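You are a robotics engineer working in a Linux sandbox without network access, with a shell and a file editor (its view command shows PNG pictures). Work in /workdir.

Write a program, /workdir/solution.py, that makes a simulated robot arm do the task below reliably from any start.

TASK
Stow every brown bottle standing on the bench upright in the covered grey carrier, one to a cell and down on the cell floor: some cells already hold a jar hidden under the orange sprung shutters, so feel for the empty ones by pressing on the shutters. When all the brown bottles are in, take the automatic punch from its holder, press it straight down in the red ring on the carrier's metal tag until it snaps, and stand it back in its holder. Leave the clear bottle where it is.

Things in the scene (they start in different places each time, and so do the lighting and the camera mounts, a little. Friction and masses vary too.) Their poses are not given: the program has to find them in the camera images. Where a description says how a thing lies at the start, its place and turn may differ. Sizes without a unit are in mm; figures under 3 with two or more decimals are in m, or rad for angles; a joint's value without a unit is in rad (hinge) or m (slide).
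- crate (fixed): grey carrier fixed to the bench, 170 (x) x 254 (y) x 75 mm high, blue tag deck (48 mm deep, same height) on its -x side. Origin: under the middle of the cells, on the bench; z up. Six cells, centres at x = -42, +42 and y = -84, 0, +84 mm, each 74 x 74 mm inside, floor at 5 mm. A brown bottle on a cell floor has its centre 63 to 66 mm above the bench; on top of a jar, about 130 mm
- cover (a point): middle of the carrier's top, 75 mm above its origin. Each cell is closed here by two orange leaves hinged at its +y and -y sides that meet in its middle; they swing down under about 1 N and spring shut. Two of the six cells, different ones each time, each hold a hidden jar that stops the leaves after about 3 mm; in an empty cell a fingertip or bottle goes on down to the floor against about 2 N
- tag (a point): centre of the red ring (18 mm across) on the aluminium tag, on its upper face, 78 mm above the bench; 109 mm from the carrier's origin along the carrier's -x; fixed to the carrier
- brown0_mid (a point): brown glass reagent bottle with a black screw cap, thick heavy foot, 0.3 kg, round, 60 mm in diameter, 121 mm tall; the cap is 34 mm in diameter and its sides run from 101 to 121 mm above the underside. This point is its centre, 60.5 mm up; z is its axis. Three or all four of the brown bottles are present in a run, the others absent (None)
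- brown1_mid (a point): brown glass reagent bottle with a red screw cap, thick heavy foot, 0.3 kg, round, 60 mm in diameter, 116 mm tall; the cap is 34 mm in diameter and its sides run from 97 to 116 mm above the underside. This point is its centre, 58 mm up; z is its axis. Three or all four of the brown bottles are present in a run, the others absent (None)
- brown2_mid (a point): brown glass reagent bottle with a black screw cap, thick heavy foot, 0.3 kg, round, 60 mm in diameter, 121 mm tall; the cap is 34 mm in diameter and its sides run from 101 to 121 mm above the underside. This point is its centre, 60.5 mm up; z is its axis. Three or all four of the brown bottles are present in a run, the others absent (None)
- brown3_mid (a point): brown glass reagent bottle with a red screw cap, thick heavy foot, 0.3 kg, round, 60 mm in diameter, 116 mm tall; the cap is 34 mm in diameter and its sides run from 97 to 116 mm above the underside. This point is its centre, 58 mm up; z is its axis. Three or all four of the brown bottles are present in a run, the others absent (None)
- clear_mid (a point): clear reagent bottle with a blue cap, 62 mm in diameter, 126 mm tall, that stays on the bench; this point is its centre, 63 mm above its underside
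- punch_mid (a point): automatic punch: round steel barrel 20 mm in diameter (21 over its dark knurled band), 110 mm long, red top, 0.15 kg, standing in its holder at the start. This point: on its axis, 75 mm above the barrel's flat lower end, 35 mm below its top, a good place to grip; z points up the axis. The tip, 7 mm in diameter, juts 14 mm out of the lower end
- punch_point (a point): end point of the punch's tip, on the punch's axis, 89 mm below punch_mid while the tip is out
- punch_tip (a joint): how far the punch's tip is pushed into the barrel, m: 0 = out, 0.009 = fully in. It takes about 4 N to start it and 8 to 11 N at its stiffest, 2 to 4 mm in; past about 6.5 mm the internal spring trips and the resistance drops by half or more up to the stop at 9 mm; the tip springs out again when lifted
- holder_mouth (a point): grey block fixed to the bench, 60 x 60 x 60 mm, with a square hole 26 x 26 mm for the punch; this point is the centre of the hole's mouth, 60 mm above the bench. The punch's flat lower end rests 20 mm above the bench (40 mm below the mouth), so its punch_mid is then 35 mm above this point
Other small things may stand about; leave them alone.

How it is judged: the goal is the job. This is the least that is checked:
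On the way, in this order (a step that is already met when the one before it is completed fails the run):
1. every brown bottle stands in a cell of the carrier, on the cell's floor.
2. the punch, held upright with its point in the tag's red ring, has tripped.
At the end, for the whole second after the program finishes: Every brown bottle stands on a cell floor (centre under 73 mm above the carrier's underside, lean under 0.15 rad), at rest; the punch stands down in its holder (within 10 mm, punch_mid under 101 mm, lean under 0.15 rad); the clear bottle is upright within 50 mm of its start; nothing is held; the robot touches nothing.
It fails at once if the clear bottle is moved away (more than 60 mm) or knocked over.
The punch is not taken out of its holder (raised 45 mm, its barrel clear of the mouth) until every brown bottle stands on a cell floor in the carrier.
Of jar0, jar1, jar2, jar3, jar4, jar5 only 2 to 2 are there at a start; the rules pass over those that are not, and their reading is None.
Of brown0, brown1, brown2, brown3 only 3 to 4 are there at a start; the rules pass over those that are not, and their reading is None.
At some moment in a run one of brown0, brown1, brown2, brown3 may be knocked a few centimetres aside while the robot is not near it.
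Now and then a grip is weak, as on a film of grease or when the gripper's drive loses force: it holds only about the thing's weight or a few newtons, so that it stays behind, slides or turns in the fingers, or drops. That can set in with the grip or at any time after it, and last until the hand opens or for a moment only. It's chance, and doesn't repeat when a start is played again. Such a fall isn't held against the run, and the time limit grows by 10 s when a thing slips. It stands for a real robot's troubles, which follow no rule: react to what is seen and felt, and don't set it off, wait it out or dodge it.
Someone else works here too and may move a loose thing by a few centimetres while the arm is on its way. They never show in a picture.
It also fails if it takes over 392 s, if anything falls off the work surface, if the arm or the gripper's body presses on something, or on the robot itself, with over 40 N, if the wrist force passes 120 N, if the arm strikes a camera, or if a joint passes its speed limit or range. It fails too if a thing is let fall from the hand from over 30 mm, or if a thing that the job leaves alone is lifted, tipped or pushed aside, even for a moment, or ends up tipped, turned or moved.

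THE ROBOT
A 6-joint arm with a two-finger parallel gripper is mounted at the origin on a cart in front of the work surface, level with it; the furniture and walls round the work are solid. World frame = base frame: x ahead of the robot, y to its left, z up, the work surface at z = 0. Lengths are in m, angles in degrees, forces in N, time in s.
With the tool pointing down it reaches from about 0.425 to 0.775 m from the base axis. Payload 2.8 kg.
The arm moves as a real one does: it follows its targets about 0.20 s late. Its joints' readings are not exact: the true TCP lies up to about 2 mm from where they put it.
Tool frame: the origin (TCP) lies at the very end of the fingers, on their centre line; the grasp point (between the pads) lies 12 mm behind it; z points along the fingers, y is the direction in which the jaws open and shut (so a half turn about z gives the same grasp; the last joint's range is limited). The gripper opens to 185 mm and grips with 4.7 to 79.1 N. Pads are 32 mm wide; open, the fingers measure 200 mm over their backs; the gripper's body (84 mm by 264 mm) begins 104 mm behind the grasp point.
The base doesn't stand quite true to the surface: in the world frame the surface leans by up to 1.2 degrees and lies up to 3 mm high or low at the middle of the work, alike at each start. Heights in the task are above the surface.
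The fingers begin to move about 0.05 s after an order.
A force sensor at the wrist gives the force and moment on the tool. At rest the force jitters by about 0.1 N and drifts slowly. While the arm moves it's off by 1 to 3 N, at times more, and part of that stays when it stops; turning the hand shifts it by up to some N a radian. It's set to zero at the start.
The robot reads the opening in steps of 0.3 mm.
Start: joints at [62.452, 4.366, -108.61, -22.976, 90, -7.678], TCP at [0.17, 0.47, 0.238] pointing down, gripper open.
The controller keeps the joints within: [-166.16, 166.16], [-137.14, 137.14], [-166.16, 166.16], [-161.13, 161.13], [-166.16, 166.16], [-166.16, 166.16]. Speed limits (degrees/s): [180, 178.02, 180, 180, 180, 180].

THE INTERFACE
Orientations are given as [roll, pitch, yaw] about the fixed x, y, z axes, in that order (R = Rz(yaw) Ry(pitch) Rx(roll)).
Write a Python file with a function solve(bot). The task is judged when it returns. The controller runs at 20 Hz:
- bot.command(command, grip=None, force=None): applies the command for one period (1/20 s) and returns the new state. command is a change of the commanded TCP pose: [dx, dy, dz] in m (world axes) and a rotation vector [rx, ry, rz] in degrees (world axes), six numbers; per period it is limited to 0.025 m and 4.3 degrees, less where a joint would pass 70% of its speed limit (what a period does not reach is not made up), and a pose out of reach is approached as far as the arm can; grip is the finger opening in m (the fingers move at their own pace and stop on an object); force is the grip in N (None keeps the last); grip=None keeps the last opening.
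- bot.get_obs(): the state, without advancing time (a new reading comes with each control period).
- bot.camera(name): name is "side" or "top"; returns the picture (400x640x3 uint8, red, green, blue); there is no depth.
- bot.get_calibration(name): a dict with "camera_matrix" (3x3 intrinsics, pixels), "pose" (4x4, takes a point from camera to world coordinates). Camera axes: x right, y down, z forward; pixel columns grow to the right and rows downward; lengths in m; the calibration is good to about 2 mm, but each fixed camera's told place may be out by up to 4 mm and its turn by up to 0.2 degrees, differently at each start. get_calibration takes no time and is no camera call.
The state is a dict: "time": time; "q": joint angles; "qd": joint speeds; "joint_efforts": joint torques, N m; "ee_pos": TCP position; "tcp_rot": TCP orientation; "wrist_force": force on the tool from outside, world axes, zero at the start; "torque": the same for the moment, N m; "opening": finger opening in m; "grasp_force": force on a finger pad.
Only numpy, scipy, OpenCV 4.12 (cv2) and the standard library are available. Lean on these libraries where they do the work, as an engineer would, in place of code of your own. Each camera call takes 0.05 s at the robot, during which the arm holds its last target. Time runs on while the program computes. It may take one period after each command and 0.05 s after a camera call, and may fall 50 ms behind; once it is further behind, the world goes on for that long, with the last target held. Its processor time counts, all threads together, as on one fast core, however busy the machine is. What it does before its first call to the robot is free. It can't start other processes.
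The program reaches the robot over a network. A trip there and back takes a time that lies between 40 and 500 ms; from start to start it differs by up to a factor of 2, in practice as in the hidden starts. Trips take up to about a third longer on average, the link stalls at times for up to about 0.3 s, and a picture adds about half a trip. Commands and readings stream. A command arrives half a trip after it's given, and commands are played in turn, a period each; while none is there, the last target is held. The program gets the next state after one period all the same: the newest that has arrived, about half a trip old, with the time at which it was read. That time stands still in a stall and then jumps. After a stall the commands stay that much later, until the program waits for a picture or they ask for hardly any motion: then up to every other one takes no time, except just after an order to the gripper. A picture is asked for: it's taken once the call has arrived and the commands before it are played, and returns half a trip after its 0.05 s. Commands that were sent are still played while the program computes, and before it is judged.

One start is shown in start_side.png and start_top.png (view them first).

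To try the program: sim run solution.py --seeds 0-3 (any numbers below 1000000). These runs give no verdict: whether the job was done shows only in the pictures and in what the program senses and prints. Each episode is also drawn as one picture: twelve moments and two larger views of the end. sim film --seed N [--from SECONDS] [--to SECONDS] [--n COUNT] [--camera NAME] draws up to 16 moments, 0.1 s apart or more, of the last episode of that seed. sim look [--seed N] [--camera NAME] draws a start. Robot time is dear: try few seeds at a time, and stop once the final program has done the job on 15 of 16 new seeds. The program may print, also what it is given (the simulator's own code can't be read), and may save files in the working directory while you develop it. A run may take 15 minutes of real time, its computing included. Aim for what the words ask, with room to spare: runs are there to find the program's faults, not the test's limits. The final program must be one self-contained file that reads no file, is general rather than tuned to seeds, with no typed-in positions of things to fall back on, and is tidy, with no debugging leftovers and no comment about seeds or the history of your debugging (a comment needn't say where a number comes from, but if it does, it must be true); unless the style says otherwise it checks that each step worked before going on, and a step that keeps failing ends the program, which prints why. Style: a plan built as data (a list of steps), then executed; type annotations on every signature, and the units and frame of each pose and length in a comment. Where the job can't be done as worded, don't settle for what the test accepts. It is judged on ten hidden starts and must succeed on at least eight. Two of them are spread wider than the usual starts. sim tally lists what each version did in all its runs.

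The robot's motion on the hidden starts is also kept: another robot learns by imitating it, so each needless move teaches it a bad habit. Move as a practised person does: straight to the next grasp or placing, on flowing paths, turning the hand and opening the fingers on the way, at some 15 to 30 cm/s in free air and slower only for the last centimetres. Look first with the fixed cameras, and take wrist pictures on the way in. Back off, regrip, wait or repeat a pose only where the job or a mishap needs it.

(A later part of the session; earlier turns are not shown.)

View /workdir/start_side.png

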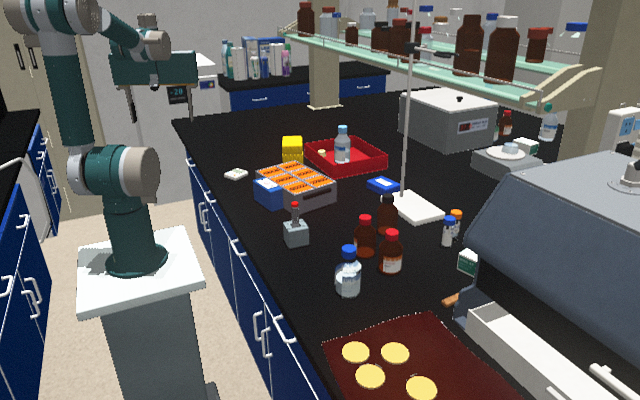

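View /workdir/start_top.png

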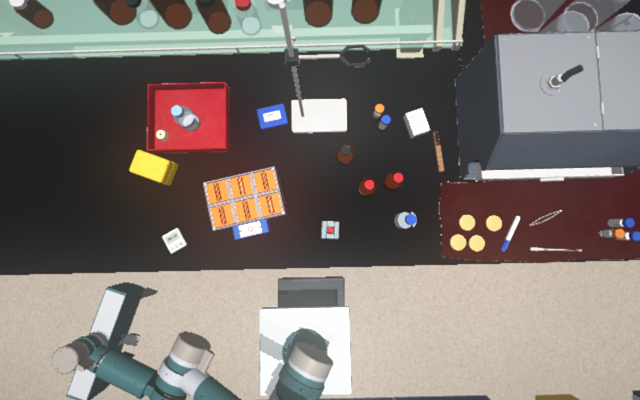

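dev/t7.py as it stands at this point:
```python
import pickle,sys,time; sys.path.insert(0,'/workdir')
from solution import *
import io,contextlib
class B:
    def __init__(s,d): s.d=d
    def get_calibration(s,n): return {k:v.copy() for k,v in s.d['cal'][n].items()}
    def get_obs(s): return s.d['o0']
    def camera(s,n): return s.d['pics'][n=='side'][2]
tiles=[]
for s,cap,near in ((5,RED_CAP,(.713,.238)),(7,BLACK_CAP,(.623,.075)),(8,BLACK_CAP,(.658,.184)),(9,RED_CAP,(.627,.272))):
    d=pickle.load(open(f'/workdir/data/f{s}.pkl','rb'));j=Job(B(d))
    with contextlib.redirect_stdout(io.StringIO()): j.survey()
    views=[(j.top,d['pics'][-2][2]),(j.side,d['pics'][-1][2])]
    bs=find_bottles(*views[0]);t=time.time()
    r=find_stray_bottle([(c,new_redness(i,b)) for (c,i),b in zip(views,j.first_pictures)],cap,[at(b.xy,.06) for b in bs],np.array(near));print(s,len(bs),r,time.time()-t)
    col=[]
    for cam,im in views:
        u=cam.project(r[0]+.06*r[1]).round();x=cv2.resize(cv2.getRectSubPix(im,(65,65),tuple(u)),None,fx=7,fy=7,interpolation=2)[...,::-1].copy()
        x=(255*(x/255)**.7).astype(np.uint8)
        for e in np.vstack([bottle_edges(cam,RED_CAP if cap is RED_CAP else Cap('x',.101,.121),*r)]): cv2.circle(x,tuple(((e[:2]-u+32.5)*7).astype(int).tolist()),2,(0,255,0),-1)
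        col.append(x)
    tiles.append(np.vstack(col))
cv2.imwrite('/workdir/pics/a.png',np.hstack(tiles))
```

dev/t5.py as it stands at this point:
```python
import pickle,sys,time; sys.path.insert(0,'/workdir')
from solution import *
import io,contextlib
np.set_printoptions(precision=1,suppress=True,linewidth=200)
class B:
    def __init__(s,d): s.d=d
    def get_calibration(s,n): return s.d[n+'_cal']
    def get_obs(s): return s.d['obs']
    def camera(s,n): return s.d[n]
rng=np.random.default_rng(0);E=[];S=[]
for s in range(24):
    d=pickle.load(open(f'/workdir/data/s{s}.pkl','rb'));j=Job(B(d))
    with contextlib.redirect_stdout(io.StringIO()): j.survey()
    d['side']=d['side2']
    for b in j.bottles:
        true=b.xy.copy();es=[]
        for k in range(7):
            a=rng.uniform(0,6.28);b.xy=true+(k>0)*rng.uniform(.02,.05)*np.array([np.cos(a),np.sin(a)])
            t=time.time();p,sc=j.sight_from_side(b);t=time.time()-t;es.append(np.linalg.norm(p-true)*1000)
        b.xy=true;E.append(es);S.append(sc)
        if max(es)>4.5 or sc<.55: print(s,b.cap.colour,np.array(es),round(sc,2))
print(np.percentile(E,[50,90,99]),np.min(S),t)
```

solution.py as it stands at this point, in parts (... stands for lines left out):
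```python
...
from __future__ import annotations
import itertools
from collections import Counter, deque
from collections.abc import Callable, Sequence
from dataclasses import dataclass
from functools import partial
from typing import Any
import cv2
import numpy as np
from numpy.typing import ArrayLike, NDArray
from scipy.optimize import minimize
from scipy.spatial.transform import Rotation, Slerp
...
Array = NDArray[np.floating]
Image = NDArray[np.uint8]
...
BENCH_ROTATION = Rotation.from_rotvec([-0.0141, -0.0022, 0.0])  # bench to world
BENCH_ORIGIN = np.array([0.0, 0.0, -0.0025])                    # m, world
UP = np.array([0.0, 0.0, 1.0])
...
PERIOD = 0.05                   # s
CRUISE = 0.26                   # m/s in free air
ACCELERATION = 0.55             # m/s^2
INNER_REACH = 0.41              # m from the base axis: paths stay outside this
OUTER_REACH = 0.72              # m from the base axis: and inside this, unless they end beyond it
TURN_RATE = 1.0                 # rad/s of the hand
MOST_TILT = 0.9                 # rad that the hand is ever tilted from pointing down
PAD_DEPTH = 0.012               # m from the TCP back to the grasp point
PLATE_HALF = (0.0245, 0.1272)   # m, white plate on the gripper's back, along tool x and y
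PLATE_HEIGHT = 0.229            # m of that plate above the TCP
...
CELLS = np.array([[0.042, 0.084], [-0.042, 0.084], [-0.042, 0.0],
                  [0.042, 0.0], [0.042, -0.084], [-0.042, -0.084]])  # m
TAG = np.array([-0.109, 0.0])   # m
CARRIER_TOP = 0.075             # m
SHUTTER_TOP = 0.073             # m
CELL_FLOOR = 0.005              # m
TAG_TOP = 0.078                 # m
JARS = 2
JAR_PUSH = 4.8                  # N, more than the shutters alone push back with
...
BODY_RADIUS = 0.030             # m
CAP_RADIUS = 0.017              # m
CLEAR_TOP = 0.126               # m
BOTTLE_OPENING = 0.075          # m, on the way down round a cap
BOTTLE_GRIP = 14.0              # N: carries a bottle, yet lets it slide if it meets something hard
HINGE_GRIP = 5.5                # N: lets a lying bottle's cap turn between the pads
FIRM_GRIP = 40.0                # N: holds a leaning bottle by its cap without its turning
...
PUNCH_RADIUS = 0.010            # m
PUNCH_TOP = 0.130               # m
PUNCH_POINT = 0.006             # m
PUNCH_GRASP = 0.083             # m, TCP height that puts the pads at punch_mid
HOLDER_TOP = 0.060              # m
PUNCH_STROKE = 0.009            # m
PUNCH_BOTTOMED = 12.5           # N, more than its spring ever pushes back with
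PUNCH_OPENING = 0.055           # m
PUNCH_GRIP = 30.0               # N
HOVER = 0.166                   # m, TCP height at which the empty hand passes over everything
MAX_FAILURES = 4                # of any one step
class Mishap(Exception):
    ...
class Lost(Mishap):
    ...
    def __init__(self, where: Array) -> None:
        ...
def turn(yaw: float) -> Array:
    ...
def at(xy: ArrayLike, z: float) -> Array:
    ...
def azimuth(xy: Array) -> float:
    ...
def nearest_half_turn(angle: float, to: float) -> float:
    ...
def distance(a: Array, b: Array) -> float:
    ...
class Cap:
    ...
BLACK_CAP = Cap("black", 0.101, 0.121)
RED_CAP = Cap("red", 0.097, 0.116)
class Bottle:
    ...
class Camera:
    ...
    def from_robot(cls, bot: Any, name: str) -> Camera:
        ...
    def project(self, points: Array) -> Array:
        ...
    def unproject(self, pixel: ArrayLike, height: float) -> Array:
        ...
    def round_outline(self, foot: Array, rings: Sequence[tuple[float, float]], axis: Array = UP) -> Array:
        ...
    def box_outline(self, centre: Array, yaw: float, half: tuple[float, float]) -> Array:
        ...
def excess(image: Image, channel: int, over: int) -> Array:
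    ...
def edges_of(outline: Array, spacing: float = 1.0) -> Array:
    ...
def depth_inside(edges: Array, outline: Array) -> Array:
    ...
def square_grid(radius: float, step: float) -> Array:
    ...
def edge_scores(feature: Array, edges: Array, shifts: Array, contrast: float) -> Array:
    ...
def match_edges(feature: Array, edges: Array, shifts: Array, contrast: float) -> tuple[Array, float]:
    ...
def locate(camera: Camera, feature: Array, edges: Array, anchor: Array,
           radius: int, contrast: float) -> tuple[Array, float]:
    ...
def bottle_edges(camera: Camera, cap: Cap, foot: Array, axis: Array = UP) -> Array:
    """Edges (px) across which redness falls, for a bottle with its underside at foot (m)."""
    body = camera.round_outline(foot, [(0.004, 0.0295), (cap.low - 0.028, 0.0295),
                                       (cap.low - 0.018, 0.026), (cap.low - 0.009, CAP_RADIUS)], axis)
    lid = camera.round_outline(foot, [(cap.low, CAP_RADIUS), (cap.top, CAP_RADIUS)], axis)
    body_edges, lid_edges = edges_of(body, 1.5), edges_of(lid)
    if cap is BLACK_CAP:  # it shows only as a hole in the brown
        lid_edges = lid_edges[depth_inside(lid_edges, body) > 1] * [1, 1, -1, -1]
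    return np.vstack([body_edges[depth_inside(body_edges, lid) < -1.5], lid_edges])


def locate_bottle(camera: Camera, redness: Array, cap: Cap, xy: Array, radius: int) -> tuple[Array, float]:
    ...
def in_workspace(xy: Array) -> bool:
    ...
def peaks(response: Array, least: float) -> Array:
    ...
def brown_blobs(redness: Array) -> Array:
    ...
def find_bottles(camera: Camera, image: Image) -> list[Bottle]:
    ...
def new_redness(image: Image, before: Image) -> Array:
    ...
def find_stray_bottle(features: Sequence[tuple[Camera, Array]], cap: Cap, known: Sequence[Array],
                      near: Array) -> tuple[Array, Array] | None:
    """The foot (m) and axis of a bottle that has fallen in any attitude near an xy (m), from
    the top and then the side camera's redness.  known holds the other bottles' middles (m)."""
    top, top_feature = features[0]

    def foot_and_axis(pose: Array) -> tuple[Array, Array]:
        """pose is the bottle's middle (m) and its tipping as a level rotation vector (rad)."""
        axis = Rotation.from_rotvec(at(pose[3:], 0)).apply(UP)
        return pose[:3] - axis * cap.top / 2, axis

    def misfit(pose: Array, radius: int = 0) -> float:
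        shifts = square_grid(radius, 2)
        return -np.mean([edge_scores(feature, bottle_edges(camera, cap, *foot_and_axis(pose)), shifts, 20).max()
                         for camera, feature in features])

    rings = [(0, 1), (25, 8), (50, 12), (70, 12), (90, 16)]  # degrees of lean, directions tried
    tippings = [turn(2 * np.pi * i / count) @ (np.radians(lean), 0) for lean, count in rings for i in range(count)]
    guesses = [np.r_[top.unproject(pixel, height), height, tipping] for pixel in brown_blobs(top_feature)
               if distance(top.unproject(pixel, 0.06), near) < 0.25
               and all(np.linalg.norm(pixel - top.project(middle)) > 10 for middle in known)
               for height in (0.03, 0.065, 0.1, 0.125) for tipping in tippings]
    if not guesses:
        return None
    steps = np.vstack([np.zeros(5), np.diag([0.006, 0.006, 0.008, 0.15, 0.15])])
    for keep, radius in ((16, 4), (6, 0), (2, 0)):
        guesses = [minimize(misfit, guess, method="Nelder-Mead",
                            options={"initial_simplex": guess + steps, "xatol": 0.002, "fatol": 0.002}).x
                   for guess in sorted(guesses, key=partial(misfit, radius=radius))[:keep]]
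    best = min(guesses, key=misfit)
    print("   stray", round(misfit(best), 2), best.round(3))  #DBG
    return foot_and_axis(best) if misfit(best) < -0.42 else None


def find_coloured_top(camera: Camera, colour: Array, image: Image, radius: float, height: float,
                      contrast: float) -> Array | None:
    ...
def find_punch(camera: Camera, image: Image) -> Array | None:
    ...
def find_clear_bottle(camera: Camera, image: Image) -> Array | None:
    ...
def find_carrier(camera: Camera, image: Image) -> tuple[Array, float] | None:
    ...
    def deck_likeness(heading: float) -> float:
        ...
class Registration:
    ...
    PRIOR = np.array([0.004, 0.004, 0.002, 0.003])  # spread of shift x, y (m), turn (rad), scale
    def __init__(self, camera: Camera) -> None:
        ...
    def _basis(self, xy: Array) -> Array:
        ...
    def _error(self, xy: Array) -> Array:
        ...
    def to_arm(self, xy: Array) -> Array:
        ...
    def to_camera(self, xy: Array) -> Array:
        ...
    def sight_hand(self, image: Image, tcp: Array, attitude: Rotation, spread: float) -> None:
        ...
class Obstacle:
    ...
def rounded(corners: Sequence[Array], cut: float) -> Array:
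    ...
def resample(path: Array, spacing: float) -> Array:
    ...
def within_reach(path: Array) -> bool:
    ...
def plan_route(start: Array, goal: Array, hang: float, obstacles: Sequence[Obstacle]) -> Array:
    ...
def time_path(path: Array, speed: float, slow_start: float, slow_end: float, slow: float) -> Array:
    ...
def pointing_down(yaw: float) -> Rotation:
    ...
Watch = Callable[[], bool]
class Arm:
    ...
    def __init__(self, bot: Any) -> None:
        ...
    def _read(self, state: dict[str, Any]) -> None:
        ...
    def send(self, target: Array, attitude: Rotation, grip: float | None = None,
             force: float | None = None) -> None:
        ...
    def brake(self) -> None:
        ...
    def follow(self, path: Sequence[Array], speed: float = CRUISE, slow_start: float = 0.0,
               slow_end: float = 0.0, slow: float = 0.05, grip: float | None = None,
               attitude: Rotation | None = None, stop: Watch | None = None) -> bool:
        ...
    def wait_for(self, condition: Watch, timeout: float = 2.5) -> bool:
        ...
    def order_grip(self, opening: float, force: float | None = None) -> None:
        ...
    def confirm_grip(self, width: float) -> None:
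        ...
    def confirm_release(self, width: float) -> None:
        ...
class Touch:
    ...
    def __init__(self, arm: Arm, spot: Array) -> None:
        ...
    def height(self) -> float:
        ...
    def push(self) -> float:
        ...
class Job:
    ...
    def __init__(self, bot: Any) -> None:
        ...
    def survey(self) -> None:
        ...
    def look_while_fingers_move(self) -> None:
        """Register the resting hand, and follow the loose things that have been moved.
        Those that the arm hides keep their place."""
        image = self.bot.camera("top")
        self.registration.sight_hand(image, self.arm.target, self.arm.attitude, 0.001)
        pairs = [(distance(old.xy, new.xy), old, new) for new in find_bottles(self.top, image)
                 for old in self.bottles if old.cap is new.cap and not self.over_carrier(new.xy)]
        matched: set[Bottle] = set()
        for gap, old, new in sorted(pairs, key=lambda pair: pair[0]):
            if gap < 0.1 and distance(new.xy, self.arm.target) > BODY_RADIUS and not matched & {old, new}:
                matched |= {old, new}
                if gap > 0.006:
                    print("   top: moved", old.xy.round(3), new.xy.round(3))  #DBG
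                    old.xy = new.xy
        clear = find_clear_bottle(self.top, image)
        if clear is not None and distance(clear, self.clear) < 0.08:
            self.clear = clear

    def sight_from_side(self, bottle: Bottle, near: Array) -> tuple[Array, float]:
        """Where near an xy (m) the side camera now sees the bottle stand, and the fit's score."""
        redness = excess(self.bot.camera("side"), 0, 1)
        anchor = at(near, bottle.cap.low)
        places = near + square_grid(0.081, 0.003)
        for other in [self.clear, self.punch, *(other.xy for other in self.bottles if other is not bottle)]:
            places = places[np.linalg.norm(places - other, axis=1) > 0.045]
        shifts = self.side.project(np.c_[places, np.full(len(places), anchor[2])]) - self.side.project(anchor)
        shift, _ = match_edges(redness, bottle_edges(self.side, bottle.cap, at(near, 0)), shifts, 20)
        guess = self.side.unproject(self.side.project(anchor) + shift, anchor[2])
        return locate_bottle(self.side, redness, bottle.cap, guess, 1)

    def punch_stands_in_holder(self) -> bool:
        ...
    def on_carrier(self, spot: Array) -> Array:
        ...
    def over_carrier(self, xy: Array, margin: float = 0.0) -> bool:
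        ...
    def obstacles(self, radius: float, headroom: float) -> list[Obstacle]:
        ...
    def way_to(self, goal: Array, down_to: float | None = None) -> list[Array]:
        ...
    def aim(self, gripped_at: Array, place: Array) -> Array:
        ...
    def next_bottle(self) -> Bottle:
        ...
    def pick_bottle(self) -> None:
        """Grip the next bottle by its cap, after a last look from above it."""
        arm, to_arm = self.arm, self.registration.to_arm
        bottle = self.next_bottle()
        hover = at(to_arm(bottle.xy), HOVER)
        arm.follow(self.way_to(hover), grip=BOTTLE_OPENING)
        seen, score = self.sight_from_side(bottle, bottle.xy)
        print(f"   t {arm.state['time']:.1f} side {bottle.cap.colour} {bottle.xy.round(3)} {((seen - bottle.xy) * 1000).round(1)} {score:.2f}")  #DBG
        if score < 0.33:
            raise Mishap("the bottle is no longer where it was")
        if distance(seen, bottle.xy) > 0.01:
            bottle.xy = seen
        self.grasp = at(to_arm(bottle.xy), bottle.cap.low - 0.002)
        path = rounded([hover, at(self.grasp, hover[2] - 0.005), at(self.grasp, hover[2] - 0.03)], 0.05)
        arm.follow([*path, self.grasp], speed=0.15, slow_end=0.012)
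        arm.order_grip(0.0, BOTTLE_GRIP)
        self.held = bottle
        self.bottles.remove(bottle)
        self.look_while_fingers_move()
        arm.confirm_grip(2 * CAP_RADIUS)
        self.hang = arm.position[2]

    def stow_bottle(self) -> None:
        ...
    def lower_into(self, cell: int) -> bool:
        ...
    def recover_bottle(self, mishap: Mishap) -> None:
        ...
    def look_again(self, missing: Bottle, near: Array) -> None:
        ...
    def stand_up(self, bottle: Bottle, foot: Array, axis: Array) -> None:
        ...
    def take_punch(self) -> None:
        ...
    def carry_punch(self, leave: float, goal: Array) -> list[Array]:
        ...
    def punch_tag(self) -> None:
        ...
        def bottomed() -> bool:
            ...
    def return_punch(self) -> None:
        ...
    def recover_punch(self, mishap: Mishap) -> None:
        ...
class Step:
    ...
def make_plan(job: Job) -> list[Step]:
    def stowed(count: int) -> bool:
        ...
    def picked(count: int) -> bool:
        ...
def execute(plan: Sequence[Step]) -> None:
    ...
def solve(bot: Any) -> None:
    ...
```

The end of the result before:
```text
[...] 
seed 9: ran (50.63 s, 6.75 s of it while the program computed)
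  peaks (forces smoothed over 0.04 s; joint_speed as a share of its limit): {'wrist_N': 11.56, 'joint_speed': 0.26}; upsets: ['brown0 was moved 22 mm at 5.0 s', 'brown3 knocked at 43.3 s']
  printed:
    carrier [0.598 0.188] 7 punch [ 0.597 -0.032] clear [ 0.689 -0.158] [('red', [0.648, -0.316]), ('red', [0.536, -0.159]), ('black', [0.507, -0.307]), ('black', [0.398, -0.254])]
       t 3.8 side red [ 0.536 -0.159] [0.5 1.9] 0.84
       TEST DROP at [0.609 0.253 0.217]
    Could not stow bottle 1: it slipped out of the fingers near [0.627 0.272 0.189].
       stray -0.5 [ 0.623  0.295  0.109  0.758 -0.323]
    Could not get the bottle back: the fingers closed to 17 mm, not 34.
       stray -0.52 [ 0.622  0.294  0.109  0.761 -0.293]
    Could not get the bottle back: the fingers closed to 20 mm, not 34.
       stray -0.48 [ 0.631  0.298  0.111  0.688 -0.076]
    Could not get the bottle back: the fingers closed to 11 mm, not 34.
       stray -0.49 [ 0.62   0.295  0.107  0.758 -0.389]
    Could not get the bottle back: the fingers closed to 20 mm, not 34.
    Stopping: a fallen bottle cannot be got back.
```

```bash
cd /workdir; python3 dev/t7.py
```

View /workdir/pics/a.png

```text
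   stray -0.76 [ 0.697  0.191  0.109 -0.64   0.12 ]
5 3 (array([0.69094653, 0.15617868, 0.06283149]), array([0.11210404, 0.59553492, 0.79546894])) 1.463697910308838
   stray -0.57 [ 0.593 -0.114  0.03   1.462  0.827]
7 2 (array([ 0.56297255, -0.0614183 ,  0.0366694 ]), array([ 0.4895312 , -0.86519012, -0.10865199])) 1.8073334693908691
   stray -0.59 [0.62  0.042 0.106 0.771 0.077]
8 2 (array([0.61571973, 0.08391606, 0.0631978 ]), array([ 0.0693153 , -0.69610615,  0.71458492])) 1.8167977333068848
   stray -0.51 [ 0.62   0.294  0.107  0.74  -0.377]
9 3 (array([0.63953961, 0.33236865, 0.06787465]), array([-0.33527979, -0.65760792,  0.67464011])) 1.3793220520019531
```

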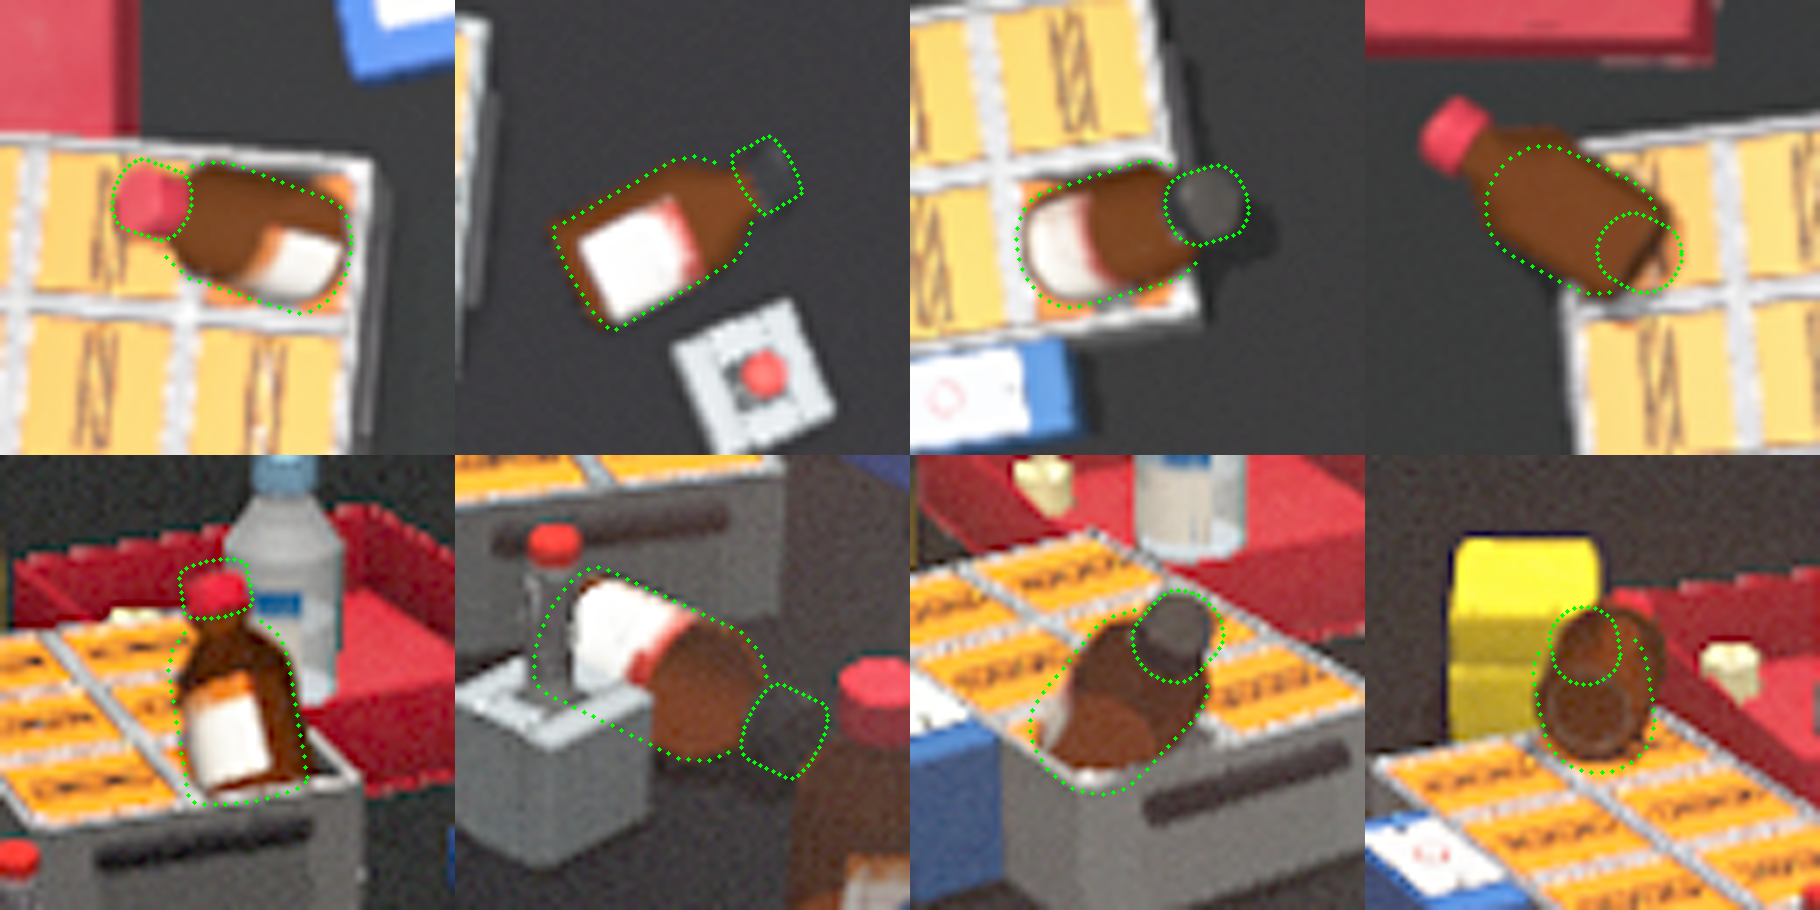

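```bash
cd /workdir; python3 - <<'E'
exec(open('/workdir/dev/ed.py').read())
rep('''    if cap is BLACK_CAP:  # it shows''','''    if axis @ (camera.pose[:3, 3] - foot) < 0:  # the cap is behind the body
        return np.vstack([body_edges, lid_edges[(depth_inside(lid_edges, body) < -1) & (cap is RED_CAP)]])
    if cap is BLACK_CAP:  # it shows''')
between("        shifts = square_grid(radius, 2)","    rings = [(0, 1)",'''        foot, axis = foot_and_axis(pose)
        shifts = square_grid(radius, 2)
        outlines = [edge_scores(feature, bottle_edges(camera, cap, foot, axis), shifts, 20).max()
                    for camera, feature in features]
        lid = tuple(top.project(foot + axis * (cap.top - 0.008)))
        lid_redness = cv2.getRectSubPix(top_feature, (5, 5), lid).mean()
        wrong_colour = 1 - lid_redness / 100 if cap is RED_CAP else lid_redness / 30
        return float(0.25 * np.clip(wrong_colour, 0, 1) - np.mean(outlines))

''')
rep("(70, 12), (90, 16)]","(70, 16), (90, 16)]");rep("((16, 4), (6, 0), (2, 0))","((30, 4), (8, 0), (3, 0))")
rep("square_grid(0.081, 0.003)","square_grid(0.102, 0.003)")
rep("if gap < 0.1 and","if gap < 0.13 and")
rep('''        if score < 0.33:
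            raise Mishap("the bottle is no longer where it was")
        if distance(seen, bottle.xy) > 0.01:
            bottle.xy = seen
''','''        moved = distance(seen, bottle.xy) > 0.01
        if score < (0.5 if moved else 0.3):
            raise Mishap("the bottle is no longer where it was")
        if moved:
            bottle.xy = seen
''')
save()
s=open('/workdir/dev/t5.py').read()
s=s.replace("j.sight_from_side(b)","j.sight_from_side(b,b.xy)").replace("rng.uniform(.02,.05)","rng.uniform(.02,.095)")
s=s.replace("        b.xy=true;E","""        far=[]
        for k in range(8):
            q=true+.16*np.array([np.cos(k*.785),np.sin(k*.785)]);p,s2=j.sight_from_side(b,q)
            if np.linalg.norm(p-true)>.012 and s2>.45 and in_workspace(q) and not j.over_carrier(q,.03): far.append((round(s2,2),p.round(2).tolist()))
        if far: print('false',s,b.cap.colour,far)
        b.xy=true;E""")
open('/workdir/dev/t5.py','w').write(s)
E
python3 dev/t7.py; python3 dev/t5.py
```

View /workdir/pics/a.png

```text
   stray -0.73 [ 0.706  0.212  0.101 -0.139 -0.054]
5 3 (array([0.70933143, 0.20426066, 0.04314853]), array([-0.05361162,  0.13823333,  0.98894759])) 2.817077159881592
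   stray -0.57 [ 0.593 -0.115  0.031  1.476  0.762]
7 2 (array([ 0.56503854, -0.06102432,  0.03641636]), array([ 0.45693031, -0.88489325, -0.09043577])) 3.2721853256225586
   stray -0.56 [0.62  0.041 0.108 0.803 0.09 ]
8 2 (array([0.6152458 , 0.08460683, 0.06647741]), array([ 0.08032564, -0.71816786,  0.69121828])) 3.009735584259033
   stray -0.61 [ 0.638  0.312  0.115 -1.305  0.864]
9 3 (array([0.6063732 , 0.26367794, 0.11437045]), array([0.551811  , 0.83395155, 0.00542503])) 2.492030382156372
false 0 black [(0.53, [0.48, -0.14]), (0.46, [0.64, -0.32])]
false 0 black [(0.46, [0.64, -0.32]), (0.46, [0.64, -0.32])]
false 1 black [(0.56, [0.42, -0.3]), (0.56, [0.42, -0.3]), (0.56, [0.42, -0.3])]
false 1 black [(0.54, [0.59, -0.14]), (0.56, [0.42, -0.3]), (0.56, [0.42, -0.3])]
false 2 red [(0.47, [0.38, -0.37])]
false 2 black [(0.45, [0.56, -0.15]), (0.45, [0.56, -0.15])]
2 black [2.  1.9 2.  1.9 1.9 1.9 2. ] 0.5
false 3 red [(0.48, [0.52, 0.01]), (0.48, [0.52, 0.01])]
4 black [4.5 4.6 4.5 4.4 4.5 4.6 4.4] 0.53
5 black [  2.  191.7   2.    2.    2.    2.    2. ] 0.42
false 5 black [(0.49, [0.73, 0.03]), (0.49, [0.73, 0.03])]
false 6 red [(0.46, [0.59, -0.25])]
6 red [4.5 4.5 4.5 4.5 4.5 4.5 4.5] 0.68
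false 6 black [(0.49, [0.73, 0.01])]
6 black [1.4 1.5 1.3 1.4 1.2 1.4 1.5] 0.51
false 6 black [(0.49, [0.73, 0.01])]
false 7 black [(0.46, [0.61, -0.23]), (0.46, [0.61, -0.23])]
7 black [1.9 1.9 1.9 1.9 1.9 1.9 1.9] 0.52
false 10 black [(0.45, [0.5, -0.27]), (0.48, [0.63, -0.3])]
false 10 black [(0.49, [0.63, -0.3]), (0.49, [0.63, -0.3])]
false 13 red [(0.5, [0.4, -0.36])]
false 13 black [(0.5, [0.41, -0.33]), (0.5, [0.41, -0.33])]
13 black [4.4 4.4 4.3 4.3 4.3 4.4 4.3] 0.47
false 14 red [(0.47, [0.52, -0.15])]
false 16 red [(0.47, [0.58, -0.38])]
false 18 red [(0.51, [0.41, -0.38]), (0.55, [0.45, -0.28])]
false 18 red [(0.54, [0.45, -0.28])]
18 black [7.5 7.4 7.5 7.5 7.5 7.5 7.5] 0.49
false 18 black [(0.49, [0.46, -0.25]), (0.49, [0.46, -0.25])]
false 19 red [(0.46, [0.46, -0.29])]
false 20 red [(0.47, [0.67, -0.11])]
false 20 red [(0.48, [0.48, 0.01])]
false 20 black [(0.55, [0.57, -0.09])]
false 21 red [(0.47, [0.72, 0.03]), (0.47, [0.72, 0.03])]
[1.3 3.3 7.5] 0.4227496385574341 0.008912801742553711
```

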